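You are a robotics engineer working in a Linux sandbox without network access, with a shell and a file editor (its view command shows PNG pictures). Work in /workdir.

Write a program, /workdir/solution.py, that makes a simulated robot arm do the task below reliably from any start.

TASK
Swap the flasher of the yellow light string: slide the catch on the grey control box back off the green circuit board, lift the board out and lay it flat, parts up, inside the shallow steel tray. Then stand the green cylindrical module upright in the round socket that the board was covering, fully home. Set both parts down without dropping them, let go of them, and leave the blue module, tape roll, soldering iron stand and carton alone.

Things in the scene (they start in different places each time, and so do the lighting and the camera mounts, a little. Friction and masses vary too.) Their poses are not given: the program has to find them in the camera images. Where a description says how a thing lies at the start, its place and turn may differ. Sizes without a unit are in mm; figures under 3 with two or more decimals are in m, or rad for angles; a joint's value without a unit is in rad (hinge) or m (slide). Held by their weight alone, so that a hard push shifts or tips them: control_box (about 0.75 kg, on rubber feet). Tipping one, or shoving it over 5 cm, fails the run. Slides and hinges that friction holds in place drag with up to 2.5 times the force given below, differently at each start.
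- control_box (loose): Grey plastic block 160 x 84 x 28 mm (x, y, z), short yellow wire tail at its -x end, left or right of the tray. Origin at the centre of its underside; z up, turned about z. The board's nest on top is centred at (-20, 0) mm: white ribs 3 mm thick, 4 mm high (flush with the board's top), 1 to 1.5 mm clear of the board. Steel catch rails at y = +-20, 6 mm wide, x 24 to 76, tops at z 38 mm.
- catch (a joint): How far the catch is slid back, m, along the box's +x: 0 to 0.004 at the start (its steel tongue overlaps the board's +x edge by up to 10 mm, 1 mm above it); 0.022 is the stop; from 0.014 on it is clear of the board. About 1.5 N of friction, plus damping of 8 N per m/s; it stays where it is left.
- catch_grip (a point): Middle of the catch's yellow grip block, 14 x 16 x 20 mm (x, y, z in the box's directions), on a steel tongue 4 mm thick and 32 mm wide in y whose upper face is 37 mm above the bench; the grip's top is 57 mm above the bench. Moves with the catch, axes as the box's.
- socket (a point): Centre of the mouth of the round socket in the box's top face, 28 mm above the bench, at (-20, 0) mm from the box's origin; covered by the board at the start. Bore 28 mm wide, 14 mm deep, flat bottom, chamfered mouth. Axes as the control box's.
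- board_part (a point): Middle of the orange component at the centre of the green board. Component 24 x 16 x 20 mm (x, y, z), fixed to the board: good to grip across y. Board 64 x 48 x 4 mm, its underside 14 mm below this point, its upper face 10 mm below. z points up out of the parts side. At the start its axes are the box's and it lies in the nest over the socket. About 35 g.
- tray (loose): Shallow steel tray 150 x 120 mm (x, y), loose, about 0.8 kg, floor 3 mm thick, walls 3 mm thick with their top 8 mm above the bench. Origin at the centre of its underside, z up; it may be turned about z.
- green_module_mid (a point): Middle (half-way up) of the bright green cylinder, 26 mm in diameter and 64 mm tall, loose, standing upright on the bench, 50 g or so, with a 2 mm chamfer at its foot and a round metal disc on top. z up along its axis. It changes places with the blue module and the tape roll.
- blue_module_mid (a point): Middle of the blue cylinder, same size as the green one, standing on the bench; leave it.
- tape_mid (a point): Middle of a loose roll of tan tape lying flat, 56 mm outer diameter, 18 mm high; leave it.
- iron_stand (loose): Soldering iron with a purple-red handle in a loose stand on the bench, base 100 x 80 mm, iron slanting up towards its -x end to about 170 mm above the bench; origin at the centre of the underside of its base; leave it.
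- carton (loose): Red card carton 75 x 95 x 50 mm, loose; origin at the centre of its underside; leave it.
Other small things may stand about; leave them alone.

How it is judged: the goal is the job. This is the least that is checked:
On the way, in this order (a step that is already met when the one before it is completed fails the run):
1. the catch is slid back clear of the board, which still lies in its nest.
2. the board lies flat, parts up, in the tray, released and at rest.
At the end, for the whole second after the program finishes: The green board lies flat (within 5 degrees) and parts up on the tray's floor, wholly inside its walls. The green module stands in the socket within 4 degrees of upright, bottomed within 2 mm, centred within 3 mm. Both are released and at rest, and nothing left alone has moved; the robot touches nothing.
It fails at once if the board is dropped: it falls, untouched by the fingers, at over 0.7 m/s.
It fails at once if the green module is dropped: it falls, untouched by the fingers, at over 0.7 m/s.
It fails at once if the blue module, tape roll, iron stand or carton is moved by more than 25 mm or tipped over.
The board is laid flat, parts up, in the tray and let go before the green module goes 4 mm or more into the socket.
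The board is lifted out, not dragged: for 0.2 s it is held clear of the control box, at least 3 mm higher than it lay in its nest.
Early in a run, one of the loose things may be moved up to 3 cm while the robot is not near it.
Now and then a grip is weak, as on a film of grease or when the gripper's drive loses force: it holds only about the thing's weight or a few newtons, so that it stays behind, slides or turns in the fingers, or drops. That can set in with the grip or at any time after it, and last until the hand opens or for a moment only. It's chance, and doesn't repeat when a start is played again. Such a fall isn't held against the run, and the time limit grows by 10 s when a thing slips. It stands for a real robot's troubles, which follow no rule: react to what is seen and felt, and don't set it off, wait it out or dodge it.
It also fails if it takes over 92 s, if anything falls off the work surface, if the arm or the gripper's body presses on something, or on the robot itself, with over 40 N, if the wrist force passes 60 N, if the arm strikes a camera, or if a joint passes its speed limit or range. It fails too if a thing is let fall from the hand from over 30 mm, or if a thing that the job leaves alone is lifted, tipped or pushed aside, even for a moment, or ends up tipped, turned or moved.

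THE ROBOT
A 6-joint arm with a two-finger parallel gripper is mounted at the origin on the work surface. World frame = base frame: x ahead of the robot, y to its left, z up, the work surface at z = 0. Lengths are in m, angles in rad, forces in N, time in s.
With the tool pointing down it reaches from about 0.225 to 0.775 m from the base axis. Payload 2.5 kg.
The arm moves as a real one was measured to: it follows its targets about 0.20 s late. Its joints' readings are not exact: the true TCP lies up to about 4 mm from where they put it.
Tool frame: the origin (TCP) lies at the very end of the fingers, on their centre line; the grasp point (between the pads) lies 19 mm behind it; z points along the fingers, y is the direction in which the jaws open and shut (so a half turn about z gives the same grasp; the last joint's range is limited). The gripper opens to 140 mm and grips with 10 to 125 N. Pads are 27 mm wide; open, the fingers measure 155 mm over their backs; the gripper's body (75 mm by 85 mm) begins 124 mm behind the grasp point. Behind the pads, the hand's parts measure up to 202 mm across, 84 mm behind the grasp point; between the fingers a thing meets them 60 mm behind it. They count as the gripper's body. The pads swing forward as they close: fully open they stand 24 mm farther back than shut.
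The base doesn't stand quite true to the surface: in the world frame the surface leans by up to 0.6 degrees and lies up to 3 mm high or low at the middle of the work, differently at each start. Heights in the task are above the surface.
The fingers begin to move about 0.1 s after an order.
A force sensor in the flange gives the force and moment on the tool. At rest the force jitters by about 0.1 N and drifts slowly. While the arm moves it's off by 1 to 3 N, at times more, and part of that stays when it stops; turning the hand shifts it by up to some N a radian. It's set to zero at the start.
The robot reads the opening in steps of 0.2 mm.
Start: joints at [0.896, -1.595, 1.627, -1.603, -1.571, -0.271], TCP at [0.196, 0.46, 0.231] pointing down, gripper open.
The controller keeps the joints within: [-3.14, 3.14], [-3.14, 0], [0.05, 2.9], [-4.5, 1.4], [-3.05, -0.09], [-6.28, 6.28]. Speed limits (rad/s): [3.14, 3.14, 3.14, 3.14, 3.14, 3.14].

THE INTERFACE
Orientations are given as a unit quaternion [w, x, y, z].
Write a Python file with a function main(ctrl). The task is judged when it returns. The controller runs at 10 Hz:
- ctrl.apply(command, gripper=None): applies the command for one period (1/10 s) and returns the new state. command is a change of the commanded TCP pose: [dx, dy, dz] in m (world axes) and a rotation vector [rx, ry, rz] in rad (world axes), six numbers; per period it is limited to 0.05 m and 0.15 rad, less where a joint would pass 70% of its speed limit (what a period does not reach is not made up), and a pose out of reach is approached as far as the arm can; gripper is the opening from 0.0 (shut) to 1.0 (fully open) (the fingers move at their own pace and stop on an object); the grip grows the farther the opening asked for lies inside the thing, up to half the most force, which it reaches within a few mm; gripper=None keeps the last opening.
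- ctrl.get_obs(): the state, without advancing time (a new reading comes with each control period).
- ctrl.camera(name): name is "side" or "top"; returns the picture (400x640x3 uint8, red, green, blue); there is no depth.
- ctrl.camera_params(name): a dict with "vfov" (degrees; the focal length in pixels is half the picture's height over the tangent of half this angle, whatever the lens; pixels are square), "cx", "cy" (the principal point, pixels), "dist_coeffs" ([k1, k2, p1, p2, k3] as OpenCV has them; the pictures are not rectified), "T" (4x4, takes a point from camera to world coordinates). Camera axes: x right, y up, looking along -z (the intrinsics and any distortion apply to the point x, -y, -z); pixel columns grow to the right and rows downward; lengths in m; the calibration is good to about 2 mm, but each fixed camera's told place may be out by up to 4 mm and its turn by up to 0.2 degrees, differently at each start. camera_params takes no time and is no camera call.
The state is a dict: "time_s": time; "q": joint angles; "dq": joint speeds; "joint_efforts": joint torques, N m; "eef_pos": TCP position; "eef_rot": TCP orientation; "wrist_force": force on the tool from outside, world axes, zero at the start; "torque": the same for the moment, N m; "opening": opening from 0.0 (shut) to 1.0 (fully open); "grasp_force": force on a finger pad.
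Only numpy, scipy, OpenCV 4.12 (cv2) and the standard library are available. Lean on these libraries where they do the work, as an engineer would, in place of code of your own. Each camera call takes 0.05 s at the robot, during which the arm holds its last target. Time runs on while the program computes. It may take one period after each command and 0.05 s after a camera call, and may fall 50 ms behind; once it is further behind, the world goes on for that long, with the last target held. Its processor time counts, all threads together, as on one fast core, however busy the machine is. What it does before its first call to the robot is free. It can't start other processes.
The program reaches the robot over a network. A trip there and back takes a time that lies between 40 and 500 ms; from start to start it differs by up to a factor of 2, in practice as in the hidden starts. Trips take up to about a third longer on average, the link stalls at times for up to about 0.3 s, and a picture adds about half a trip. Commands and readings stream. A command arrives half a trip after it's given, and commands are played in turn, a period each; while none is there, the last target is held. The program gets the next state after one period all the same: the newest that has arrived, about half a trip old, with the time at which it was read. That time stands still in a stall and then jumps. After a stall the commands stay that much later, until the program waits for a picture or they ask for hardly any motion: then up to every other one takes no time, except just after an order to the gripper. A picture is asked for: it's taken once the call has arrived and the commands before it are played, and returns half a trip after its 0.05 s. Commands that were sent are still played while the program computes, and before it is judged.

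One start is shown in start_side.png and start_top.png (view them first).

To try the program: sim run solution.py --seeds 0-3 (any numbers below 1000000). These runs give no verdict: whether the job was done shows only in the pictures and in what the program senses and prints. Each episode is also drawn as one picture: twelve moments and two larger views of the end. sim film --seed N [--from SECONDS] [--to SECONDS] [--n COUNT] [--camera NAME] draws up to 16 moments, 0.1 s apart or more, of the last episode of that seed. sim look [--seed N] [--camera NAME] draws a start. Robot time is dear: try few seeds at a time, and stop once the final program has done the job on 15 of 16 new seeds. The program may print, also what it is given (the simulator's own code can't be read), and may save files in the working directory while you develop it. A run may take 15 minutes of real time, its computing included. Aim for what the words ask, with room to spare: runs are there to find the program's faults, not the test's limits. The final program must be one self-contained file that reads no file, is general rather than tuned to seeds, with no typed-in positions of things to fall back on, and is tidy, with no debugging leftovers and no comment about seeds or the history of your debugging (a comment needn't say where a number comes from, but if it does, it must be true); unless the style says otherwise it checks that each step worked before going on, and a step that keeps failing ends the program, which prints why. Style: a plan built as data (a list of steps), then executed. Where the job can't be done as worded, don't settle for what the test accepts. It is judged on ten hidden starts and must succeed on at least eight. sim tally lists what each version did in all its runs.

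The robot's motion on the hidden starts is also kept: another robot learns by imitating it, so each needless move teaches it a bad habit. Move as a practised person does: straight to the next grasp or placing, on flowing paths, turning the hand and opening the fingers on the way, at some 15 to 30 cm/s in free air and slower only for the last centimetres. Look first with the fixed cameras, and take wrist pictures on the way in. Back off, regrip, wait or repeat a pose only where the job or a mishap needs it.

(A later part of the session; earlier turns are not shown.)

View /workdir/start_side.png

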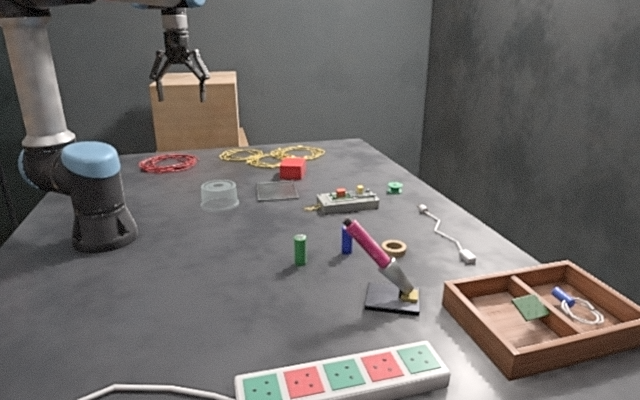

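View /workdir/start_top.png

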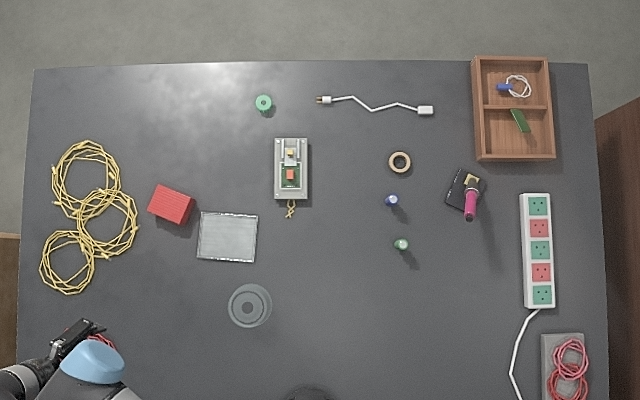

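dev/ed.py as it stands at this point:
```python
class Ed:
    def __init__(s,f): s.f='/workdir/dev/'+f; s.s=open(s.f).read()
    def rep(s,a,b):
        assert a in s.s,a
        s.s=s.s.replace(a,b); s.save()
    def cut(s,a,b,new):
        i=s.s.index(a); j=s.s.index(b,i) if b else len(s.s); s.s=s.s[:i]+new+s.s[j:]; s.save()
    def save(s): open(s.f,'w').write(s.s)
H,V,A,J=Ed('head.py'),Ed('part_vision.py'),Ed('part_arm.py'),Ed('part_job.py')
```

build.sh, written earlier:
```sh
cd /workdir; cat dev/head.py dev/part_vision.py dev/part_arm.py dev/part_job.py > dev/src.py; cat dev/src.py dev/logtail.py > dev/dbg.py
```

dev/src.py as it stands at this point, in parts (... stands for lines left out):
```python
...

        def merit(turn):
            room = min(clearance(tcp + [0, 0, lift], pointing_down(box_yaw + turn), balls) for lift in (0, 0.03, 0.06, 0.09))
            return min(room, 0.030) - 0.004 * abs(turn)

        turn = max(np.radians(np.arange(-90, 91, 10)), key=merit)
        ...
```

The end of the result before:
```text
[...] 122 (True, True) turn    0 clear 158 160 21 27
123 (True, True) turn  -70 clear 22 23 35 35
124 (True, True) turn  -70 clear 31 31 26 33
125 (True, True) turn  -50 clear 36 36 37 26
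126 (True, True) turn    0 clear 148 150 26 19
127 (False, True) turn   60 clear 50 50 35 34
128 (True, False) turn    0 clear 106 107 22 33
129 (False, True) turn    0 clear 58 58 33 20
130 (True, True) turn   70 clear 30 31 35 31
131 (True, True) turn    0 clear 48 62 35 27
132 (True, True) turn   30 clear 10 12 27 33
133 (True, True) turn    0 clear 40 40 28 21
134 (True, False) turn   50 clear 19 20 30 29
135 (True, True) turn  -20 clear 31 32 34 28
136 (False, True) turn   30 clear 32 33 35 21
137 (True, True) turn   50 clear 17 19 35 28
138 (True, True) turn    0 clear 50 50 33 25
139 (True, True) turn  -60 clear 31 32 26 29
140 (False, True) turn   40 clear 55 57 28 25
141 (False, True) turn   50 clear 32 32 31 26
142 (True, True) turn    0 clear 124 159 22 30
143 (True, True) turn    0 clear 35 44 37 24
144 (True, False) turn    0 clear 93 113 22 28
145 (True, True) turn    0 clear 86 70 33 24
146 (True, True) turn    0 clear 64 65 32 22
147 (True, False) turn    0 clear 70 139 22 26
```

```bash
cd /workdir/dev; python3 - <<'E'
from ed import *
J.rep("min(room, 0.030) - 0.004 * abs(turn)","min(room, 0.024) - 0.004 * abs(turn)")
E
cd ..; echo "grep -v \"print('DBG\" dev/src.py > solution.py" >> dev/build.sh; sh dev/build.sh; wc solution.py; awk 'length>120{print FILENAME":"NR": "length}' solution.py; sed -n 1,470p solution.py
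```

```bash
cd /workdir; sed -n '471,1100p' solution.py | head -c 29500
```

```text
 1150  6330 55802 solution.py
solution.py:356: 125
solution.py:425: 126
solution.py:474: 131
solution.py:663: 123
solution.py:825: 122
solution.py:840: 125
solution.py:895: 121
solution.py:900: 121
solution.py:921: 126
solution.py:982: 133
solution.py:1002: 122
solution.py:1088: 129
"""Swap the flasher: slide the catch back, move the board to the tray, stand the green module in the socket.

Things are found with the top camera. The first touch of a finger on the catch tells how far the arm's
frame lies from the camera's, and both parts are set down by feel. The job is the list PLAN at the end.
Lengths are in m, angles in rad, forces in N; a pose on the bench is (x, y, yaw).
"""
from collections import Counter, deque, namedtuple

import cv2
import numpy as np
from scipy import ndimage, optimize
from scipy.spatial.transform import Rotation

# The things. Positions on the box are measured from the socket, heights from the bench.
BOX_HALF, BOX_MIDDLE, BOX_TOP = np.array([0.080, 0.042]), np.array([0.020, 0.0]), 0.028
NEST_HALF = np.array([0.03475, 0.02675])
SOCKET_FLOOR = 0.014
CATCH_HALF, CATCH_X, CATCH_TOP, TONGUE_TOP = np.array([0.007, 0.008]), 0.055, 0.057, 0.037
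CATCH_GOAL, CATCH_CLEAR = 0.0195, 0.0155
BOARD_HALF, BOARD_THICK = np.array([0.032, 0.024]), 0.004
PART_WIDTH, PART_TOP = 0.016, 0.024
TRAY_HALF, TRAY_WALL, TRAY_RIM, TRAY_FLOOR = np.array([0.075, 0.060]), 0.003, 0.008, 0.003
MODULE_RADIUS, MODULE_HEIGHT, MODULE_CAP_RADIUS = 0.013, 0.064, 0.010
IRON_HANDLE_HEIGHTS = (0.071, 0.147)
BENCH_LEAN = 0.0105
CORNERS = np.array([[1, 1], [1, -1], [-1, -1], [-1, 1]])

# The robot.
PERIOD = 0.1
REACH = (0.225, 0.775)
# Where the hand can lean sideways without the wrist meeting the upper arm or running out of reach.
LEAN_X_RANGE, LEAN_Y_LIMIT = (0.39, 0.58), 0.22
FULL_OPENING = 0.140
WRIST_HEIGHT, WRIST_INSET, WRIST_OFFSET = 0.344, 0.100, 0.134
SIDEWAYS_STIFFNESS, VERTICAL_STIFFNESS = 5000.0, 10000.0
# The hand, opened for the module, as boxes: half sizes across and along the jaws, and the span behind the TCP.
HAND_BOXES = [(0.014, 0.034, 0.0, 0.050), (0.020, 0.055, 0.050, 0.075), (0.020, 0.080, 0.075, 0.143),
              (0.045, 0.045, 0.143, 0.400)]

# Motion.
CRUISE, ACCELERATION, TURN_RATE, CORNER_RADIUS = 0.27, 0.7, 1.0, 0.045
NEAR_SPEED, TOUCH_SPEED = 0.06, 0.008
BUMP_FORCE, TOUCH_FORCE, SNAG_FORCE, HOLD_DOWN_FORCE = 10.0, 2.0, 3.5, 13.0
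FIRM_GRIP, SLACK_GRIP = 8.0, 4.0
PART_OPENING, MODULE_OPENING, SQUEEZE, FINGERTIP_GAP = 0.036, 0.046, 0.0017, 0.004
CATCH_GRIP_HEIGHT, BOARD_GRIP_HEIGHT, MODULE_GRIP_HEIGHT = 0.046, 0.012, 0.034
CLEAR_HEIGHT, LOOK_HEIGHT = 0.085, 0.200
# Where to try again, in the box's frame, when the module lands on the socket's rim.
SOCKET_SEARCH = [(0.005, 0), (-0.005, 0), (0, 0.005), (0, -0.005), (0.010, 0), (-0.010, 0)]

COLOUR_BLUR = 1.2
MAX_TRIES = 4


class Mishap(Exception):
    """A step didn't work; remedy names the step to go on with, if not the step's usual one."""

    def __init__(self, reason, remedy=None):
        super().__init__(reason)
        self.remedy = remedy


# ---------------------------------------------------------------- geometry

def with_z(xy, z):
    xy = np.asarray(xy, float)
    return np.concatenate([xy, np.broadcast_to(z, xy.shape[:-1])[..., None]], axis=-1)


def heading(yaw):
    return np.array([np.cos(yaw), np.sin(yaw)])


def placed(pose, local):
    """World x, y of points given in the frame pose = (x, y, yaw)."""
    c, s = heading(pose[2])
    return np.asarray(pose[:2]) + np.asarray(local) @ np.array([[c, s], [-s, c]])


def wrap(angle, period=2 * np.pi):
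    return (angle + period / 2) % period - period / 2


def circle(radius, count=16):
    return radius * heading(np.linspace(0, 2 * np.pi, count, endpoint=False)).T


def outline(half_x, half_y, count):
    """Points along a rectangle's +x, -x, +y and -y sides, and their outward normals: each (4, count, 2)."""
    t, one = np.linspace(-0.85, 0.85, count), np.ones(count)
    points = np.array([np.c_[one, t], np.c_[-one, t], np.c_[t, one], np.c_[t, -one]]) * [half_x, half_y]
    normals = np.array([[1, 0], [-1, 0], [0, 1], [0, -1]])[:, None] * one[:, None]
    return points, normals


def refine(score, start, steps):
    """The nearby maximum of score, and its value."""
    start, steps = np.asarray(start, float), np.asarray(steps, float)
    n = len(start)
    best = optimize.minimize(lambda u: -score(start + u * steps), np.zeros(n), method="Nelder-Mead",
                             options=dict(initial_simplex=np.r_[np.zeros((1, n)), np.eye(n)], xatol=0.05, fatol=np.inf))
    return start + best.x * steps, -best.fun


def extent(xy):
    """Centre, length, width and direction of the evenly filled rectangle that spreads as these points do."""
    variances, axes = np.linalg.eigh(np.cov(xy.T))
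    width, length = np.sqrt(12 * np.maximum(variances, 0))
    return xy.mean(0), length, width, np.arctan2(axes[1, 1], axes[0, 1])


def in_reach(xy):
    return xy[0] > 0 and REACH[0] < np.hypot(*xy[:2]) < REACH[1]


def inside(pose, half, xy):
    """Whether all the points lie in the rectangle of that pose and half size."""
    return bool(np.all(np.abs(placed([0, 0, -pose[2]], xy - pose[:2])) < half))


# ---------------------------------------------------------------- vision

class Camera:
    """A calibrated camera: world points to pixels and back."""

    def __init__(self, params, rows=400):
        f = rows / 2 / np.tan(np.radians(params["vfov"]) / 2)
        self.K = np.array([[f, 0, params["cx"]], [0, f, params["cy"]], [0, 0, 1]])
        self.dist = np.asarray(params["dist_coeffs"], float)
        T = np.asarray(params["T"], float)
        self.R = (T[:3, :3] * [1, -1, -1]).T
        self.centre = T[:3, 3]
        self.rvec = cv2.Rodrigues(self.R)[0]

    def project(self, points):
        points = np.asarray(points, float)
        uv = cv2.projectPoints(points.reshape(-1, 3), self.rvec, -self.R @ self.centre, self.K, self.dist)[0]
        return uv.reshape(points.shape[:-1] + (2,))

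    def to_plane(self, pixels, z):
        """World x, y of the pixels, taken to show things at height z."""
        pixels = np.asarray(pixels, float)
        u = cv2.undistortPoints(pixels.reshape(-1, 1, 2), self.K, self.dist).reshape(-1, 2)
        rays = np.c_[u, np.ones(len(u))] @ self.R
        return (self.centre[:2] + rays[:, :2] * (z - self.centre[2]) / rays[:, 2:]).reshape(pixels.shape)


class View:
    """One picture, white-balanced on the grey bench, as brightness and colour channels."""

    def __init__(self, camera, image):
        self.camera = camera
        bench = image[100:300:4, 120:520:4].reshape(-1, 3) + 1.0
        rgb = (image / np.median(bench / bench.mean(1, keepdims=True), axis=0)).astype(np.float32)
        r, g, b = cv2.split(rgb)
        self.grey = cv2.cvtColor(rgb, cv2.COLOR_RGB2GRAY)
        self.green = g - np.maximum(r, b)
        self.blue = b - np.maximum(r, g)
        self.yellow = np.minimum(r, g) - b
        self.purple = np.minimum(r, b) - g
        hsv = cv2.cvtColor(cv2.convertScaleAbs(rgb), cv2.COLOR_RGB2HSV)
        self.orange = cv2.inRange(hsv, (2, 80, 110), (16, 255, 255))

    @staticmethod
    def blobs(channel, threshold, min_pixels):
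        """The pixels (column, row) of each patch where the channel passes the threshold."""
        mask = (cv2.GaussianBlur(channel, (0, 0), 0.7) > threshold).astype(np.uint8)
        count, labels, stats, _ = cv2.connectedComponentsWithStats(mask)
        for i in range(1, count):
            x, y, w, h, area = stats[i]
            if area >= min_pixels:
                yield np.argwhere(labels[y:y + h, x:x + w] == i)[:, ::-1] + [x, y]

    def sample(self, channel, xy, z):
        """The channel's values at world points xy, at height z."""
        uv = self.camera.project(with_z(xy, z))
        return ndimage.map_coordinates(channel, [uv[..., 1], uv[..., 0]], order=1, mode="nearest")


class Patch:
    """A small square of a view round a world point, to compare with drawn shapes."""

    def __init__(self, view, point, half):
        self.camera, self.size = view.camera, 2 * half + 1
        self.corner = np.rint(view.camera.project(point)).astype(int) - half

    def crop(self, channel):
        return cv2.getRectSubPix(channel, (self.size,) * 2, tuple(self.corner + (self.size - 1) / 2))

    def hull(self, points):
        """How much of each pixel the convex body with these corners covers."""
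        fine, shift = 4, 4
        uv = self.camera.project(points).reshape(-1, 2) - self.corner
        hull = cv2.convexHull(np.rint(((uv + 0.5) * fine - 0.5) * 2 ** shift).astype(np.int32))
        canvas = cv2.fillConvexPoly(np.zeros((self.size * fine,) * 2, np.uint8), hull, 255, cv2.LINE_AA, shift)
        return cv2.resize(canvas, (self.size,) * 2, interpolation=cv2.INTER_AREA).astype(np.float32) / 255

    def prism(self, footprint, heights):
        return self.hull([with_z(footprint, z) for z in heights])

    def likeness(self, channel, shapes, blur):
        """Correlation of the channel with the best-fitting positive mix of the shapes."""
        seen = self.crop(channel).ravel().astype(float)
        drawn = np.array([cv2.GaussianBlur(shape, (0, 0), blur).ravel() for shape in shapes], float).T
        seen, drawn = seen - seen.mean(), drawn - drawn.mean(0)
        return np.sqrt(max(0, 1 - optimize.nnls(drawn, seen)[1] ** 2 / (seen @ seen + 1e-9)))


def find_board(view, underside):
    """Pose of the board (its yaw up to a half turn): an orange block with green all round it."""
    points, normals = outline(*BOARD_HALF, 9)
    for pixels in view.blobs(view.orange, 127, 25):
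        centre, length, _, _ = extent(view.camera.to_plane(pixels, underside + PART_TOP - 0.004))
        if length > 0.042 or not in_reach(centre):
            continue
        if np.mean(view.sample(view.green, centre + circle(0.020), underside + BOARD_THICK) > 6) < 0.55:
            continue

        def score(pose):
            inner, outer = view.sample(view.green, placed(pose, [points - 0.004 * normals, points + 0.004 * normals]),
                                       underside + BOARD_THICK)
            return np.mean(np.clip(inner, 0, 20) - np.clip(outer, 0, 20))

        yaw = max(np.arange(0, np.pi, 0.1), key=lambda a: score([*centre, a]))
        return np.r_[centre, refine(lambda a: score([*centre, a[0]]), [yaw], [0.05])[0]]
    return None


def fit_nest(view, guess, covered=False):
    """Pose of the socket, from the nest's white ribs and the box's rim, and how well the ribs show.
    If covered, the rib under the catch is left out."""
    ribs, rib_normals = outline(*NEST_HALF, 14)
    rim, rim_normals = outline(*BOX_HALF, 14)
    rim = rim + BOX_MIDDLE
    rib_probes = np.array([ribs, ribs + 0.004 * rib_normals, ribs - 0.004 * rib_normals])[:, int(covered):]
    rim_probes = np.array([rim - 0.002 * rim_normals, rim + 0.002 * rim_normals])

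    def ridge(pose):
        on, outer, inner = view.sample(view.grey, placed(pose, rib_probes), BOX_TOP + BOARD_THICK)
        return np.mean(np.tanh((on - outer) / 60) + 0.3 * np.tanh((on - inner) / 60))

    def score(pose):
        inner, outer = view.sample(view.grey, placed(pose, rim_probes), BOX_TOP)
        return ridge(pose) + 0.7 * np.mean(np.tanh((inner - outer) / 100))

    pose, _ = refine(score, guess, [0.0015, 0.0015, 0.04])
    return pose, ridge(pose)


def find_open_box(view, near):
    """As fit_nest, for a box that may have been moved by some centimetres: also tries from the socket's dark bore."""
    steps = np.arange(-0.036, 0.037, 0.002)
    centres = near[:2] + np.stack(np.meshgrid(steps, steps), -1).reshape(-1, 1, 2)
    bore, surround = (view.sample(view.grey, centres + circle(r, 12), BOX_TOP) for r in (0.0115, 0.0185))
    darkest = centres[np.argmax(np.tanh((surround - bore) / 30).mean(1)), 0]
    return max((fit_nest(view, [*xy, near[2]]) for xy in (near[:2], darkest)), key=lambda fit: fit[1])


def best_shift(score):
    """The shift within the catch's range that scores best, and its score."""
    (shift,), quality = refine(lambda s: score(s[0]), [max(np.arange(0, 0.025, 0.003), key=score)], [0.002])
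    return shift, quality


def catch_travel(view, socket):
    """How far the catch is slid back, or None if its yellow grip doesn't show whole."""
    patch = Patch(view, [*placed(socket, [CATCH_X + 0.011, 0]), CATCH_TOP], 11)

    def score(travel):
        grip = placed(socket, CORNERS * CATCH_HALF + [CATCH_X + travel, 0])
        top = patch.prism(grip, [CATCH_TOP])
        return patch.likeness(view.yellow, [top, patch.prism(grip, [TONGUE_TOP, CATCH_TOP])], COLOUR_BLUR)

    travel, quality = best_shift(score)
    return travel if quality > 0.8 and patch.crop(view.yellow).max() > 25 else None


def catch_shift(before, after, socket, travel):
    """How far the catch, which stood at travel, has slid between two side views, or None if it doesn't show."""
    patch = Patch(after, [*placed(socket, [CATCH_X + 0.011, 0]), CATCH_TOP - 0.010], 11)

    def likeness(view, x, z):
        grip = placed(socket, CORNERS * CATCH_HALF + [CATCH_X + x, 0])
        return patch.likeness(view.yellow, [patch.prism(grip, [TONGUE_TOP + z, CATCH_TOP + z])], COLOUR_BLUR)

    # The first view fixes where this camera sees the grip, which takes out its calibration error.
    (x, z), quality = refine(lambda p: likeness(before, *p), [travel, 0], [0.003, 0.003])
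    shift, quality_after = best_shift(lambda s: likeness(after, x + s, z))
    return shift if min(quality, quality_after) > 0.75 else None


def box_shift(before, after, socket):
    """How far the box was dragged along with the catch between two side views, going by its wire end."""
    xs, ys = np.meshgrid(np.arange(-0.095, -0.050, 0.002), np.linspace(-1, 1, 15) * BOX_HALF[1])
    end = np.stack([xs, ys], -1)

    def looks(view, shift):
        seen = np.array([view.sample(channel, placed(socket, end + [shift, 0]), BOX_TOP / 2)
                         for channel in (view.grey, view.yellow)])
        return np.diff(seen, axis=-1).ravel()

    reference = looks(before, 0)
    shift, quality = best_shift(lambda s: np.corrcoef(reference, looks(after, s))[0, 1])
    return shift if quality > 0.5 else 0.0


def find_box(view):
    """Pose of the socket (x towards the catch) with the board in its nest."""
    board = find_board(view, BOX_TOP)
    if board is None:
        return None
    fits = [fit_nest(view, board + [0, 0, turn], covered=True) for turn in (0, np.pi)]
    fits = [(quality, pose) for pose, quality in fits if quality > 0.3 and catch_travel(view, pose) is not None]
    return max(fits, key=lambda fit: fit[0])[1] if fits else None


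def edge_strength(view):
    """Gradient strength that saturates, so that faint edges count nearly as much as strong ones."""
    smooth = np.log(cv2.GaussianBlur(view.grey, (0, 0), 0.6) + 20)
    strength = np.hypot(cv2.Sobel(smooth, cv2.CV_32F, 1, 0), cv2.Sobel(smooth, cv2.CV_32F, 0, 1))
    return np.tanh(cv2.GaussianBlur(strength, (0, 0), 0.8) / 0.5)


def find_tray(view, near=None):
    """Pose of the tray and the share of its rim that shows: a rectangle of edges round a plain floor.
    With near, only that pose's surroundings are searched."""
    edges, cell = edge_strength(view), 0.004
    if near is None:
        centre, half, yaws = np.array([np.mean(REACH), 0]), np.array([0.36, 0.60]), np.arange(0, np.pi, 0.07)
    else:
        centre, half, yaws = near[:2], np.array([0.14, 0.14]), near[2] + np.arange(-4, 5) * 0.07
    grid = centre + np.stack(np.meshgrid(*(np.arange(-h, h, cell) for h in half), indexing="ij"), -1)
    plan = view.sample(edges, grid, TRAY_RIM)
    rim, normals = outline(*(TRAY_HALF - TRAY_WALL / 2), 24)
    probes = np.array([rim, rim - 0.013 * normals, rim + 0.013 * normals])
    weights = np.array([1.0, -0.6, -0.4])
    reach = int(0.105 / cell)
    best = (-np.inf, None)
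    for yaw in yaws:
        kernel = np.zeros((2 * reach + 1,) * 2, np.float32)
        for cells, weight in zip(np.rint(placed([0, 0, yaw], probes) / cell).astype(int) + reach, weights):
            np.add.at(kernel, (cells[..., 0], cells[..., 1]), weight)
        match = cv2.matchTemplate(plan, kernel, cv2.TM_CCORR)
        i, j = np.unravel_index(match.argmax(), match.shape)
        if match[i, j] > best[0]:
            best = (match[i, j], [*grid[i + reach, j + reach], yaw])

    def contrast(pose):
        return np.tensordot(weights, view.sample(edges, placed(pose, probes), TRAY_RIM), 1)

    pose, _ = refine(lambda p: contrast(p).mean(), best[1], [0.002, 0.002, 0.03])
    return pose, np.mean(contrast(pose) > 0.25)


def fit_upright_module(view, guess, base):
    """Position of a green module standing at height base, by its green side and pale cap, and how well the green matches."""
    patch = Patch(view, [*guess, base + MODULE_HEIGHT / 2], 12)
    top = base + MODULE_HEIGHT

    def likenesses(xy):
        body = patch.prism(xy + circle(MODULE_RADIUS), [base, top])
        face = patch.prism(xy + circle(MODULE_RADIUS), [top])
        cap = patch.prism(xy + circle(MODULE_CAP_RADIUS), [top])
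        return (patch.likeness(view.green, [body - face, face - cap], COLOUR_BLUR),
                patch.likeness(view.grey, [cap, face, 1 - body], 0.5))

    xy, _ = refine(lambda p: sum(likenesses(p)), guess, [0.002, 0.002])
    return xy, likenesses(xy)[0]


def green_things(view, z):
    """Centre, width, length and direction of each green patch within reach, taken to be at height z."""
    for pixels in view.blobs(view.green, 6, 30):
        centre, sides, degrees = cv2.minAreaRect(view.camera.to_plane(pixels, z).astype(np.float32))
        if in_reach(centre):
            yield np.array(centre), min(sides), max(sides), np.radians(degrees + 90 * (sides[1] > sides[0]))


def find_standing_module(view, height_at):
    """Position of the upright green module's foot (x, y, z); height_at(xy) gives the height of what it stands on."""
    fits = []
    for centre, width, length, _ in green_things(view, MODULE_HEIGHT / 2):
        if 0.018 < width < 0.044 and length < 0.066:
            base = height_at(centre)
            guess = view.camera.to_plane(view.camera.project([*centre, MODULE_HEIGHT / 2]), base + MODULE_HEIGHT / 2)
            xy, quality = fit_upright_module(view, guess, base)
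            fits.append((quality, np.r_[xy, base]))
    quality, foot = max(fits, key=lambda fit: fit[0], default=(0, None))
    return foot if quality > 0.78 else None


def find_lying_module(view, height_at):
    """Pose of the green module lying on its side (its yaw up to a half turn)."""
    for centre, *_ in green_things(view, MODULE_RADIUS):
        things = green_things(view, height_at(centre) + MODULE_RADIUS)
        centre, width, length, yaw = min(things, key=lambda thing: np.linalg.norm(thing[0] - centre))
        if 0.026 < width < 0.046 and 0.062 < length < 0.090:
            return np.r_[centre, yaw]
    return None


def cap_faces_camera(view, xy):
    """Whether the module, lying along y at xy, shows the side camera its cap rather than its green foot."""
    patch = Patch(view, [*xy, MODULE_RADIUS], 16)

    def end(offset, y, radius):
        x, z = (circle(radius) + offset).T
        return np.c_[xy[0] + x, np.full_like(x, xy[1] + y), MODULE_RADIUS + z]

    def score(offset, capped):
        body = patch.hull([end(offset, y, MODULE_RADIUS) for y in (-MODULE_HEIGHT / 2, MODULE_HEIGHT / 2)])
        cap = patch.hull(end(offset, -MODULE_HEIGHT / 2, MODULE_CAP_RADIUS))
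        return patch.likeness(view.green, [body - capped * cap], COLOUR_BLUR)

    plain, capped = (refine(lambda offset: score(offset, c), [0, 0], [0.004, 0.004])[1] for c in (0, 1))
    # A drawing with a cap also fits a foot nearly as well, so the cap has to win clearly.
    return capped > plain + 0.04


def free_spot(view, side_camera, balls):
    """The most open patch of bench on which the hand can lean either way along y, in the side camera's sight."""
    cell = 0.005
    grid = np.stack(np.meshgrid(np.arange(0.2, 0.8, cell), np.arange(-0.45, 0.45, cell), indexing="ij"), -1)
    room = ndimage.distance_transform_edt(view.sample(edge_strength(view), grid, 0.0) < 0.5) * cell
    usable = (np.abs(grid[..., 0] - np.mean(LEAN_X_RANGE)) < np.ptp(LEAN_X_RANGE) / 2) & (np.abs(grid[..., 1]) < LEAN_Y_LIMIT)
    spots = grid[usable][np.argsort(-room[usable])]
    for spot in spots[::3]:
        foot = np.r_[spot, MODULE_RADIUS]
        if (sight_gap(side_camera, balls[:, :3], foot).min() > 0.040
                and all(clearance(foot, leaning(side), balls) > 0.030 for side in (-1, 1))):
            return spot
    return None


def find_blue_module(view):
    """Balls (x, y, z, radius) that cover the blue module."""
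    for pixels in sorted(view.blobs(view.blue, 10, 30), key=len, reverse=True):
        centre, length, width, _ = extent(view.camera.to_plane(pixels, MODULE_HEIGHT / 2))
        if in_reach(centre) and width > 0.022 and length < 0.065:
            return np.array([[*centre, z, MODULE_RADIUS + 0.002] for z in (0.015, 0.035, 0.055)])
    return None


def find_iron(view):
    """Balls (x, y, z, radius) that cover the soldering iron, which slants up from its brass holder."""
    handles = [p for p in view.blobs(view.purple, 12, 120) if view.camera.to_plane(p.mean(0), 0.1)[0] > REACH[0]]
    if not handles:
        return None
    middle, length, _, direction = extent(max(handles, key=len).astype(float))
    ends = middle + np.outer([-0.5, 0.5], length * heading(direction))
    along = np.linspace(-0.7, 1.2, 12)[:, None]
    lines = []
    for pixels in (ends, ends[::-1]):
        low, high = (np.r_[view.camera.to_plane(p, z), z] for p, z in zip(pixels, IRON_HANDLE_HEIGHTS))
        lines.append(low + along * (high - low))
    line = max(lines, key=lambda l: view.sample(view.yellow, l[0, :2] + circle(0.012), l[0, 2]).mean())
    return np.c_[line, np.full(len(line), 0.018)]


def sight_gap(camera, things, points):
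    """The distance of each of the things from the camera's line of sight to each of the points."""
    rays = np.reshape(points, (-1, 3)) - camera.centre
    rays = rays / np.linalg.norm(rays, axis=1, keepdims=True)
    return np.linalg.norm(np.cross((things - camera.centre)[:, None], rays), axis=-1)


def arm_hides(camera, tcp, points):
    """Whether the arm, with the hand pointing down at tcp, hides any of the points from the camera."""
    swing = np.arctan2(tcp[1], tcp[0]) - np.arcsin(WRIST_OFFSET / np.hypot(*tcp[:2]))
    outward, left, up = np.r_[heading(swing), 0], np.r_[heading(swing + np.pi / 2), 0], np.array([0, 0, 1.0])
```

```text
    wrist = tcp + WRIST_HEIGHT * up
    knuckle = wrist - WRIST_INSET * outward
    forearm = knuckle - WRIST_OFFSET * left
    limbs = [(tcp, tcp + 0.06 * up, 0.035), (tcp + 0.10 * up, tcp + 0.12 * up, 0.065), (tcp + 0.14 * up, wrist + 0.05 * up, 0.045),
             (wrist, knuckle, 0.045), (knuckle + 0.01 * left, forearm - 0.02 * left, 0.050),
             (forearm, forearm - 0.38 * outward + 0.10 * up, 0.045)]
    return any(sight_gap(camera, np.linspace(a, b, 10), points).min() < radius for a, b, radius in limbs)


# ---------------------------------------------------------------- motion

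def pointing_down(yaw):
    """The hand's orientation with the fingers down and the jaws across the direction yaw."""
    return Rotation.from_euler("xz", [np.pi, yaw])


def leaning(side, yaw=np.pi / 2):
    """The hand's orientation with the jaws along x and its body leaning 45 degrees towards +y (side 1) or -y (-1)."""
    return Rotation.from_euler("x", -side * np.pi / 4) * pointing_down(yaw)


def smoothstep(u):
    u = np.clip(u, 0, 1)
    return u * u * (3 - 2 * u)


def rounded_path(corners, radius):
    """Points, about a millimetre apart, along the corners' polygon with each corner rounded off."""
    corners = np.array(corners)
    corners = corners[np.r_[True, np.linalg.norm(np.diff(corners, axis=0), axis=1) > 1e-5]]
    points, t = [corners[0]], np.linspace(0, 1, 60)[:, None]
    for a, b, c in zip(corners, corners[1:], corners[2:]):
        enter = b + (a - b) * min(0.5, radius / np.linalg.norm(a - b))
        leave = b + (c - b) * min(0.5, radius / np.linalg.norm(c - b))
        points.extend((1 - t) ** 2 * enter + 2 * t * (1 - t) * b + t ** 2 * leave)
    points = np.array(points + [corners[-1]])
    s = np.r_[0, np.cumsum(np.linalg.norm(np.diff(points, axis=0), axis=1))]
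    even = np.linspace(0, s[-1], int(s[-1] / 0.001) + 4)
    return np.array([np.interp(even, s, axis) for axis in points.T]).T, even


def timed(points, lengths, top_speed, start_speed, end_speed, slow_start, slow_end):
    """The distance along a path at the end of each period. slow_start and slow_end are (length, speed)."""
    ds = lengths[1]
    bend = np.linalg.norm(np.gradient(np.gradient(points, ds, axis=0), ds, axis=0), axis=1)
    speed = np.minimum(top_speed, np.sqrt(ACCELERATION / (ndimage.uniform_filter1d(bend, 9) + 1e-6)))
    speed = np.where(lengths < slow_start[0], np.minimum(speed, slow_start[1]), speed)
    speed = np.where(lengths > lengths[-1] - slow_end[0], np.minimum(speed, slow_end[1]), speed)
    speed[0], speed[-1] = start_speed, end_speed
    gain = 2 * ACCELERATION * lengths
    squared = np.minimum(np.minimum.accumulate(speed ** 2 - gain) + gain,
                         np.minimum.accumulate((speed ** 2 + gain)[::-1])[::-1] - gain)
    speed = np.sqrt(np.maximum(squared, 0))
    times = np.r_[0, np.cumsum(2 * ds / (speed[1:] + speed[:-1]))]
    return np.interp(np.linspace(0, times[-1], int(np.ceil(times[-1] / PERIOD)) + 1)[1:], times, lengths)


def clearance(tcp, orientation, balls):
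    """The least gap between the hand and the balls (x, y, z, radius)."""
    local = orientation.inv().apply(balls[:, :3] - tcp)
    gaps = [np.linalg.norm(np.maximum(np.abs(local + [0, 0, (near + far) / 2]) - [x, y, (far - near) / 2], 0), axis=1)
            for x, y, near, far in HAND_BOXES]
    return np.min(gaps - balls[:, 3])


class Arm:
    """Streams poses to the controller, and keeps the pose last commanded and the latest readings."""

    def __init__(self, ctrl):
        self.ctrl = ctrl
        self.state = ctrl.get_obs()
        self.position = np.array(self.state["eef_pos"], float)
        self.orientation = Rotation.from_quat(self.state["eef_rot"], scalar_first=True)
        self.fresh = True
        self.last_held_at, self.unloaded = self.position, self.wrench
        self.wrenches = deque([self.wrench] * 8, maxlen=8)

    @property
    def wrench(self):
        return np.r_[self.state["wrist_force"], self.state["torque"]]

    @property
    def opening(self):
        return self.state["opening"] * FULL_OPENING

    @property
    def holding(self):
        return self.state["grasp_force"] > 0.5

    @property
    def yaw(self):
        x_axis = self.orientation.apply([1, 0, 0])
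        return np.arctan2(x_axis[1], x_axis[0])

    def nearest_yaw(self, yaw, period=np.pi):
        return self.yaw + wrap(yaw - self.yaw, period)

    def resting_wrench(self):
        return np.median(np.array(self.wrenches)[-5:], axis=0)

    def step(self, position=None, orientation=None, opening=None):
        position = self.position if position is None else np.array(position, float)
        orientation = self.orientation if orientation is None else orientation
        command = np.r_[position - self.position, (orientation * self.orientation.inv()).as_rotvec()]
        before = self.state["time_s"]
        self.state = self.ctrl.apply(command, None if opening is None else opening / FULL_OPENING)
        self.fresh = self.state["time_s"] - before > 0.7 * PERIOD
        self.position, self.orientation = position, orientation
        self.wrenches.append(self.wrench)
        if self.holding:
            self.last_held_at = np.array(self.state["eef_pos"])

    def wait(self, periods):
        for _ in range(periods):
            self.step()

    def await_reading(self):
        """Hold still while the link stalls, so as not to feel one's way on old readings."""
        for _ in range(6):
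            if self.fresh:
                break
            self.step()

    def sideways_push(self, rest):
        """The level force on the fingertips, from the wrist's moment, which shows it more finely than its force."""
        return np.cross([0, 0, 1], self.wrench[3:] - rest[3:]) / WRIST_HEIGHT

    def halt(self):
        """Stop where the arm is, not at the target it lags behind."""
        back = self.state["eef_pos"] - self.position
        self.step(self.position + back * min(1, 0.025 / (np.linalg.norm(back) + 1e-9)))

    def settle(self, tolerance=0.0015):
        for _ in range(10):
            if np.linalg.norm(self.state["eef_pos"] - self.position) < tolerance:
                break
            self.step()

    def route(self, corners, orientation=None, start_speed=0.0, end_speed=0.0, slow_start=(0, 0), slow_end=(0, 0),
              turn_between=(0.0, 0.0)):
        """The pose for each period of a smooth move by way of the corners. The hand turns on the way, except in
        the first and last stretch, whose lengths are turn_between."""
        points, lengths = rounded_path([self.position, *corners], CORNER_RADIUS)
        turn = np.zeros(3) if orientation is None else (orientation * self.orientation.inv()).as_rotvec()
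        first, last = np.minimum(turn_between, 0.3 * lengths[-1])
        span = lengths[-1] - first - last
        top_speed = min(CRUISE, TURN_RATE * span / (1.5 * np.linalg.norm(turn) + 1e-9))
        along = timed(points, lengths, top_speed, min(start_speed, top_speed), end_speed, slow_start, slow_end)
        positions = np.array([np.interp(along, lengths, axis) for axis in points.T]).T
        return [(p, Rotation.from_rotvec(turn * u) * self.orientation)
                for p, u in zip(positions, smoothstep((along - first) / span))]

    def follow(self, poses, opening=None, carrying=None, bump=BUMP_FORCE):
        """Play a route. A bump, or the loss of the thing named by carrying, is a mishap."""
        for position, orientation in poses:
            rest, stride = self.resting_wrench(), position - self.position
            self.step(position, orientation, opening)
            opening = None
            if np.linalg.norm(self.wrench[:3] - rest[:3]) > bump:
                self.halt()
                raise Mishap("the hand bumped into something")
            if carrying and not self.holding:
                for share in (0.6, 0.3):
                    self.step(self.position + share * stride * [1, 1, stride[2] > 0])
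                raise Mishap(f"the {carrying} slipped out of the fingers")

    def lift_off(self, poses, name, if_slack, if_snagged=None):
        """Play a route that starts by lifting a thing straight up. If the grip goes slack or the thing snags
        that early, set it back; if_slack and if_snagged name the remedies."""
        start = self.position
        count = next(i for i, (position, _) in enumerate(poses) if position[2] > start[2] + 0.025)
        for position, orientation in poses[:count]:
            self.step(position, orientation)
            if self.unloaded[2] - self.wrench[2] > SNAG_FORCE:
                self.step(start + [0, 0, 0.002])
                self.wait(2)
                raise Mishap(f"something holds the {name} down", remedy=if_snagged)
            if self.state["grasp_force"] < SLACK_GRIP:
                self.follow(self.route([start], slow_end=(0.005, 0.02)), bump=np.inf)
                self.wait(2)
                self.release(self.opening + 0.020)
                raise Mishap(f"the grip on the {name} went slack", remedy=if_slack)
        self.follow(poses[count:], carrying=name)

    def close_on(self, width, name):
        """Close on a thing that is free to centre itself between the fingers."""
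        self.unloaded = self.wrench
        for opening in np.arange(self.opening - 0.006, width, -0.006):
            self.step(opening=opening)
        self.squeeze(width, name)

    def close_by_feel(self, width, name):
        """Close on a thing that is fixed. If one finger touches first, centre the hand on the thing; return that shift."""
        jaws = self.orientation.apply([0, 1, 0])
        rest, shift = self.wrench, np.zeros(3)
        for opening in np.arange(self.opening - 0.0025, width - 0.003, -0.0025):
            self.step(opening=max(opening, width))
            self.await_reading()
            push = self.sideways_push(rest) @ jaws
            if abs(push) > 0.5:
                shift = jaws * (np.sign(push) * max(self.opening - width, 0) / 2 + push / SIDEWAYS_STIFFNESS)
                self.step(self.position + shift, opening=self.opening)
                self.settle(0.0015)
                break
        self.squeeze(width, name)
        return shift

    def squeeze(self, width, name):
        for _ in range(8):
            self.step(opening=width - SQUEEZE)
            if self.state["grasp_force"] > FIRM_GRIP:
                return
        if not self.holding:
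            raise Mishap(f"the fingers closed without meeting the {name}")

    def release(self, opening):
        for _ in range(8):
            self.step(opening=opening)
            if self.opening > opening - 0.006:
                break
        self.wrenches.extend([self.wrench] * 5)

    def lower_to_touch(self, expected):
        """Go down slowly until something bears the hand, and ease off. Returns whether anything did."""
        self.await_reading()
        while self.position[2] > expected - 0.012:
            rest = np.median(self.wrenches, axis=0)
            speed = TOUCH_SPEED * (1 if self.position[2] < expected + 0.006 else 1.5)
            if self.state["grasp_force"] < FIRM_GRIP:
                # It is the fingertips themselves that will land, and they are stiffer than a gripped thing.
                speed = TOUCH_SPEED / 2
            self.step(self.position - [0, 0, speed * PERIOD])
            self.await_reading()
            if self.wrench[2] - rest[2] > TOUCH_FORCE:
                self.step([*self.position[:2], min(self.state["eef_pos"][2] - 0.0001, self.position[2] + 0.004)])
                if self.wrench[2] - rest[2] > 0.6 * TOUCH_FORCE:
                    self.wait(2)
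                    return True
        self.halt()
        return False

    def sidestep(self, xy):
        """Move level to xy, a short way off. If something resists, go back and return False."""
        start, rest = self.position, self.wrench
        count = int(np.linalg.norm(xy - start[:2]) / 0.0015) + 1
        for share in np.minimum(np.arange(1, count + 3) / count, 1):
            self.step(start + share * np.r_[xy - start[:2], 0])
            if np.linalg.norm(self.sideways_push(rest)) > 2.5:
                self.step(start)
                self.wait(3)
                return False
        return True


# ---------------------------------------------------------------- the job

class Job:
    """What is known of the scene, in the top camera's frame, and the steps of the plan."""

    def __init__(self, ctrl):
        self.ctrl, self.arm = ctrl, Arm(ctrl)
        self.cameras = {name: Camera(ctrl.camera_params(name)) for name in ("top", "side")}
        self.socket = self.tray = self.board = self.module = self.module_start = self.blue = self.iron = None
        self.travel = self.fallen = self.first_view = self.side_view = None
        self.board_height = BOX_TOP
        self.module_is_fresh = False
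        self.offset = np.zeros(2)

    # ---- looking

    def picture(self, name="top"):
        image = self.ctrl.camera(name)
        self.arm.state = self.ctrl.get_obs()
        return View(self.cameras[name], image)

    def at(self, xy, z):
        """The arm's coordinates for a place seen by the top camera."""
        return np.r_[np.asarray(xy[:2]) + self.offset, z]

    def in_view(self, points, tcp=None):
        return not arm_hides(self.cameras["top"], self.arm.state["eef_pos"] if tcp is None else tcp, points)

    def box_points(self):
        return with_z(placed(self.socket, np.r_[CORNERS * NEST_HALF, [[0, 0], [CATCH_X + 0.02, 0]]]), BOX_TOP)

    @staticmethod
    def surroundings(xy, radius):
        return with_z(np.r_[[xy[:2]], xy[:2] + circle(radius, 8)], BOX_TOP)

    def height_at(self, xy):
        """The height of the surface that a thing lying at xy rests on."""
        if inside(np.r_[placed(self.socket, BOX_MIDDLE), self.socket[2]], BOX_HALF, xy):
            return BOX_TOP
        return TRAY_FLOOR if inside(self.tray, TRAY_HALF, xy) else 0.0

    def track_box(self, view):
        """Follow the box, if it shows, with the board in its nest."""
        socket = find_box(view)
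        if socket is not None:
            self.socket, self.travel = socket, catch_travel(view, socket)
            self.board, self.board_height = socket, BOX_TOP
        return socket is not None

    def track_open_box(self, view):
        """Follow the box, if it shows, by its nest and rim alone."""
        if self.in_view(self.surroundings(self.socket, 0.035)):
            socket, quality = find_open_box(view, self.socket)
            if quality > 0.75:
                self.socket = socket

    def track_loose_things(self, view):
        """Follow the tray, the modules and the iron, as far as they show."""
        tray, share = find_tray(view, self.tray)
        if share > 0.6:
            self.tray = tray
        module = find_standing_module(view, self.height_at)
        # A partly hidden module is placed less well, so that only counts if it has plainly moved.
        if module is not None and (self.in_view(self.surroundings(module, 0.018))
                                   or np.linalg.norm(module - self.module) > 0.005):
            self.module, self.module_is_fresh = module, True
        for name, find in (("blue", find_blue_module), ("iron", find_iron)):
            balls = getattr(self, name)
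            if balls is None or self.in_view(balls[:, :3]):
                found = find(view)
                setattr(self, name, balls if found is None else found)

    def step_aside(self, points, height=LOOK_HEIGHT):
        """Rise, move the least that lets the top camera see the points, and look."""
        here = self.arm.position
        height = max(height, here[2])
        spots = (np.r_[here[:2] + step, height] for radius in np.arange(0, 0.5, 0.03) for step in circle(radius))

        def suits(spot):
            return (spot[0] > 0.15 and 0.33 < np.hypot(*spot[:2]) < 0.70 and self.in_view(points, spot)
                    and clearance(spot, self.arm.orientation, self.obstacles()) > 0.03)

        spot = next(filter(suits, spots), None)
        if spot is None:
            raise Mishap("the arm has nowhere to stand out of the camera's way")
        if np.linalg.norm(spot - here) > 0.001:
            self.arm.follow(self.arm.route([[*here[:2], max(here[2], height - 0.03)], spot]))
        self.arm.settle(0.008)
        return self.picture()

    # ---- moving

    def hop(self, target, height, yaw, **how):
        """A route up to that height, across while the hand turns, and down to the target."""
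        here = self.arm.position
        corners = [[*here[:2], max(height, here[2])], [*target[:2], height], target]
        upright = 0.8 * (height - min(height, here[2])), 0.8 * (height - target[2])
        return self.arm.route(corners, pointing_down(yaw), turn_between=upright, **how)

    def set_down_route(self, target, grip_height, yaw, **how):
        """A hop for a held thing that ends at feeling speed above the target, by as much as the bench's lean may take."""
        doubt = 0.003 + BENCH_LEAN * np.linalg.norm((target - self.arm.position)[:2])
        return self.hop(target + [0, 0, doubt], CLEAR_HEIGHT + grip_height, yaw,
                        end_speed=TOUCH_SPEED, slow_end=(0.010, 0.5 * NEAR_SPEED), **how)

    def obstacles(self):
        rim = placed(self.socket, outline(*BOX_HALF, 6)[0].reshape(-1, 2) + BOX_MIDDLE)
        box = np.c_[with_z(rim, BOX_TOP - 0.010), np.full(len(rim), 0.010)]
        return np.concatenate([balls for balls in (box, self.blue, self.iron) if balls is not None])

    def roomiest_yaw(self, tcp):
        """The yaw nearest to the box's that leaves the hand room to come down at tcp."""
        balls, box_yaw = self.obstacles(), self.arm.nearest_yaw(self.socket[2])

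        def merit(turn):
            room = min(clearance(tcp + [0, 0, lift], pointing_down(box_yaw + turn), balls) for lift in (0, 0.03, 0.06, 0.09))
            return min(room, 0.024) - 0.004 * abs(turn)

        turn = max(np.radians(np.arange(-90, 91, 10)), key=merit)
        return self.arm.nearest_yaw(box_yaw + turn)

    # ---- steps

    def survey(self):
        view = self.first_view = self.picture()
        self.side_view = self.picture("side")
        if not self.track_box(view):
            raise Mishap("the control box with its board isn't to be seen")
        self.tray, share = find_tray(view)
        if share < 0.7:
            raise Mishap("the tray isn't to be seen")
        self.track_loose_things(view)
        if self.module is None:
            raise Mishap("the green module isn't to be seen")

    def look_for_box(self):
        self.arm.release(PART_OPENING)
        if not self.track_box(self.step_aside(self.box_points())):
            raise Mishap("the control box with its board isn't to be seen")
        if self.travel > CATCH_CLEAR:
            return "reach the board"
        self.side_view = self.picture("side")
        return None

    def grip_catch(self):
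        arm, width = self.arm, 2 * CATCH_HALF[1]

        def approach(start_speed):
            grip = self.at(placed(self.socket, [CATCH_X + self.travel, 0]), CATCH_GRIP_HEIGHT)
            return arm.route([grip + [0, 0, 0.055], grip], pointing_down(arm.nearest_yaw(self.socket[2])),
                             start_speed=start_speed, slow_end=(0.015, NEAR_SPEED), turn_between=(0, 0.05))

        # The box may have been moved meanwhile: look again at the last point from which it shows, until it is still.
        poses = approach(0.0)
        shows = [i for i, (p, _) in enumerate(poses)
                 if np.linalg.norm(p - poses[-1][0]) > 0.12 and self.in_view(self.box_points(), p)]
        if len(shows) > 3:
            arm.follow(poses[:shows[-1] + 1], PART_OPENING)
            for _ in range(6):
                before = self.socket
                self.track_box(self.picture())
                if np.linalg.norm((self.socket - before)[:2]) < 0.002:
                    break
                self.side_view = self.picture("side")
            poses = approach(0.15)
        arm.follow(poses, PART_OPENING)
        arm.settle()
        self.offset += arm.close_by_feel(width, "catch")[:2]

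    def slide_catch(self):
        """Slide the catch while bearing down on it, as the box's own weight may not hold it against the catch's drag."""
        arm = self.arm
        stroke = (CATCH_GOAL - max(self.travel, 0)) * np.r_[heading(self.socket[2]), 0]
        sink = np.array([0, 0, HOLD_DOWN_FORCE / VERTICAL_STIFFNESS])
        arm.step(arm.position - sink)
        arm.follow(arm.route([arm.position + stroke], slow_end=(0.03, 0.03)), carrying="catch", bump=2 * HOLD_DOWN_FORCE)
        arm.settle(0.002)
        arm.step(arm.position + sink)
        arm.release(PART_OPENING)

    def reach_board(self):
        arm = self.arm
        grip, yaw = self.at(self.board, self.board_height + BOARD_GRIP_HEIGHT), arm.nearest_yaw(self.board[2])
        if arm.position[2] < CATCH_TOP:
            # From the catch, the open fingers pass on either side of its grip and of the board's component.
            poses = arm.route([0.35 * arm.position + 0.65 * grip + [0, 0, 0.012], grip])
        else:
            poses = self.hop(grip, CLEAR_HEIGHT, yaw, slow_end=(0.025, 0.5 * NEAR_SPEED))
        arm.follow(poses, PART_OPENING)

    def check_catch(self):
        """Check with the side camera that the catch went along with the fingers. If the view is blocked,
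        the careful lift of the board is the check."""
        if self.travel < CATCH_CLEAR:
            view = self.picture("side")
            shift = catch_shift(self.side_view, view, self.socket, self.travel)
            if shift is not None and max(self.travel, 0) + shift - box_shift(self.side_view, view, self.socket) < CATCH_CLEAR:
                raise Mishap("the catch didn't slide far enough")
            self.travel = CATCH_GOAL

    def grip_board(self):
        self.module_is_fresh = False
        self.track_loose_things(self.picture())
        self.arm.settle()
        self.arm.close_on(PART_WIDTH, "board's component")

    def carry_board(self):
        floor, yaw = self.at(self.tray, TRAY_FLOOR + BOARD_GRIP_HEIGHT), self.arm.nearest_yaw(self.tray[2], np.pi / 2)
        self.arm.lift_off(self.set_down_route(floor, BOARD_GRIP_HEIGHT, yaw, slow_start=(0.006, 0.02)), "board",
                          if_slack="grip the board", if_snagged="look for the box")

    def lay_board(self):
        arm = self.arm
        arm.lower_to_touch(TRAY_FLOOR + BOARD_GRIP_HEIGHT)
        if not arm.holding:
            raise Mishap("the board slipped out of the fingers")
        self.board, self.board_height = np.r_[self.tray[:2], arm.yaw], TRAY_FLOOR
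        arm.step(opening=MODULE_OPENING)
        view = self.picture()
        self.track_loose_things(view)
        self.track_open_box(view)
        arm.release(MODULE_OPENING)

    def locate_board(self, view):
        """Find the board wherever it lies; returns whether it shows."""
        board = find_board(view, BOX_TOP / 2)
        if board is not None:
            height = self.height_at(board[:2])
            board = find_board(view, height)
            if board is not None:
                self.board, self.board_height = board, height
        return board is not None

    def board_in_tray(self):
        return inside(self.tray, TRAY_HALF - TRAY_WALL - 0.002, placed(self.board, CORNERS * BOARD_HALF))

    def views_after_loss(self, last_seen):
        """Views of ever more of the bench round where a thing was last held, and of where it was last seen."""
        for radius in (0.06, 0.16):
            points = [self.surroundings(self.arm.last_held_at, r) for r in (radius / 2, radius)]
            view = self.step_aside(np.concatenate(points + [self.surroundings(last_seen, 0.04)]))
            self.track_loose_things(view)
            yield view

    def look_for_board(self):
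        self.arm.release(PART_OPENING)
        if not any(self.locate_board(view) for view in self.views_after_loss(self.board)):
            raise Mishap("the board isn't to be seen lying parts up")
        return "reach the module" if self.board_in_tray() else None

    def reach_module(self):
        arm = self.arm
        if not self.module_is_fresh:
            self.track_loose_things(self.step_aside(self.surroundings(self.module, 0.05), CLEAR_HEIGHT + 0.03))
        if not self.module_is_fresh:
            raise Mishap("the green module isn't to be seen")
        grip = self.at(self.module, self.module[2] + MODULE_GRIP_HEIGHT)
        arm.follow(self.hop(grip, self.module[2] + CLEAR_HEIGHT + 0.02, self.roomiest_yaw(grip), slow_end=(0.036, 1.5 * NEAR_SPEED)),
                   MODULE_OPENING)

    def check_board(self):
        view = self.picture()
        self.track_open_box(view)
        if self.in_view(self.surroundings(self.board, 0.045)):
            tray, share = find_tray(view, self.tray)
            self.tray = tray if share > 0.6 else self.tray
            if not (self.locate_board(view) and self.board_in_tray()):
                raise Mishap("the board doesn't lie in the tray")

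    def grip_module(self):
        if self.module_start is None:
            self.module_start = self.module
        self.arm.settle()
        self.arm.close_on(2 * MODULE_RADIUS, "green module")

    def carry_module(self):
        mouth, yaw = self.at(self.socket, BOX_TOP + MODULE_GRIP_HEIGHT), self.arm.nearest_yaw(self.socket[2])
        self.arm.lift_off(self.set_down_route(mouth, MODULE_GRIP_HEIGHT, yaw), "green module", if_slack="grip the module")

    def seat_module(self):
        """Lower the module until it bottoms. Give way to the chamfer; if it lands on the rim, try close by."""
        arm, home = self.arm, SOCKET_FLOOR + MODULE_GRIP_HEIGHT
        spots = [self.at(placed(self.socket, step), 0)[:2] for step in SOCKET_SEARCH]
        arm.step(arm.position - [0, 0, TOUCH_SPEED * PERIOD])
        rest = arm.resting_wrench()
        for _ in range(len(spots) + 4):
            touched = arm.lower_to_touch(home)
            if not arm.holding:
                raise Mishap("the green module slipped out of the fingers")
            if not touched or arm.state["eef_pos"][2] < home + (BOX_TOP - SOCKET_FLOOR) / 2:
                return
            arm.step(arm.position + [0, 0, 0.0015])
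            arm.wait(3)
            push = arm.sideways_push(rest)
            if np.linalg.norm(push) > 1.0:
                arm.step(arm.position + push / SIDEWAYS_STIFFNESS + 0.001 * push / np.linalg.norm(push))
            elif not spots:
                break
            elif not arm.sidestep(spots.pop(0)):
                # Hemmed in, so it is in the bore: it had slid down in the fingers, and has bottomed early.
                arm.lower_to_touch(arm.position[2] - 0.002)
                return
        raise Mishap("the green module won't go into the socket", remedy="put the module back")

    def put_module_back(self):
        """Stand the module where it first stood, to take it afresh."""
        spot = self.at(self.module_start, MODULE_GRIP_HEIGHT)
        self.arm.follow(self.set_down_route(spot, MODULE_GRIP_HEIGHT, self.roomiest_yaw(spot)), carrying="green module")
        self.arm.lower_to_touch(MODULE_GRIP_HEIGHT)
        self.module = self.module_start

    def module_in_socket(self, view):
        self.track_open_box(view)
        xy, quality = fit_upright_module(view, self.socket[:2], SOCKET_FLOOR)
        return quality > 0.7 and np.linalg.norm(xy - self.socket[:2]) < 0.003

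    def leave_module(self):
        self.arm.release(MODULE_OPENING)
        if not self.module_in_socket(self.step_aside(self.surroundings(self.socket, 0.035), 0.15)):
            raise Mishap("the green module doesn't stand in the socket")

    def look_for_module(self):
        self.arm.release(MODULE_OPENING)
        self.module_is_fresh = False
        for view in self.views_after_loss(self.module):
            if self.module_in_socket(view):
                return "let go and check the module"
            if self.module_is_fresh:
                return None
            self.fallen = find_lying_module(view, self.height_at)
            if self.fallen is not None:
                raise Mishap("the green module has fallen over", remedy="pick up the fallen module")
        raise Mishap("the green module isn't to be seen")

    def pick_up_fallen_module(self):
        arm, base = self.arm, self.height_at(self.fallen[:2])
        self.module = np.r_[self.fallen[:2], base]
        arm.follow(self.hop(self.at(self.fallen, base + 0.009), CLEAR_HEIGHT, arm.nearest_yaw(self.fallen[2]),
                            slow_end=(0.020, 0.5 * NEAR_SPEED)))
        arm.lower_to_touch(base)
        arm.step(arm.position + [0, 0, FINGERTIP_GAP])
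        arm.wait(3)
        arm.close_on(2 * MODULE_RADIUS, "green module")

    def lay_module_end_on(self):
        """Lay the module on a free patch with one end towards the side camera, which can then tell cap from foot."""
        arm = self.arm
        spot = free_spot(self.first_view, self.cameras["side"], self.obstacles())
        if spot is None:
            raise Mishap("there is no room to stand the green module up")
        poses = self.set_down_route(self.at(spot, FINGERTIP_GAP + 0.005), FINGERTIP_GAP, arm.nearest_yaw(np.pi / 2))
        arm.follow(poses, carrying="green module")
        arm.lower_to_touch(FINGERTIP_GAP)
        self.module = np.r_[spot, 0.
```

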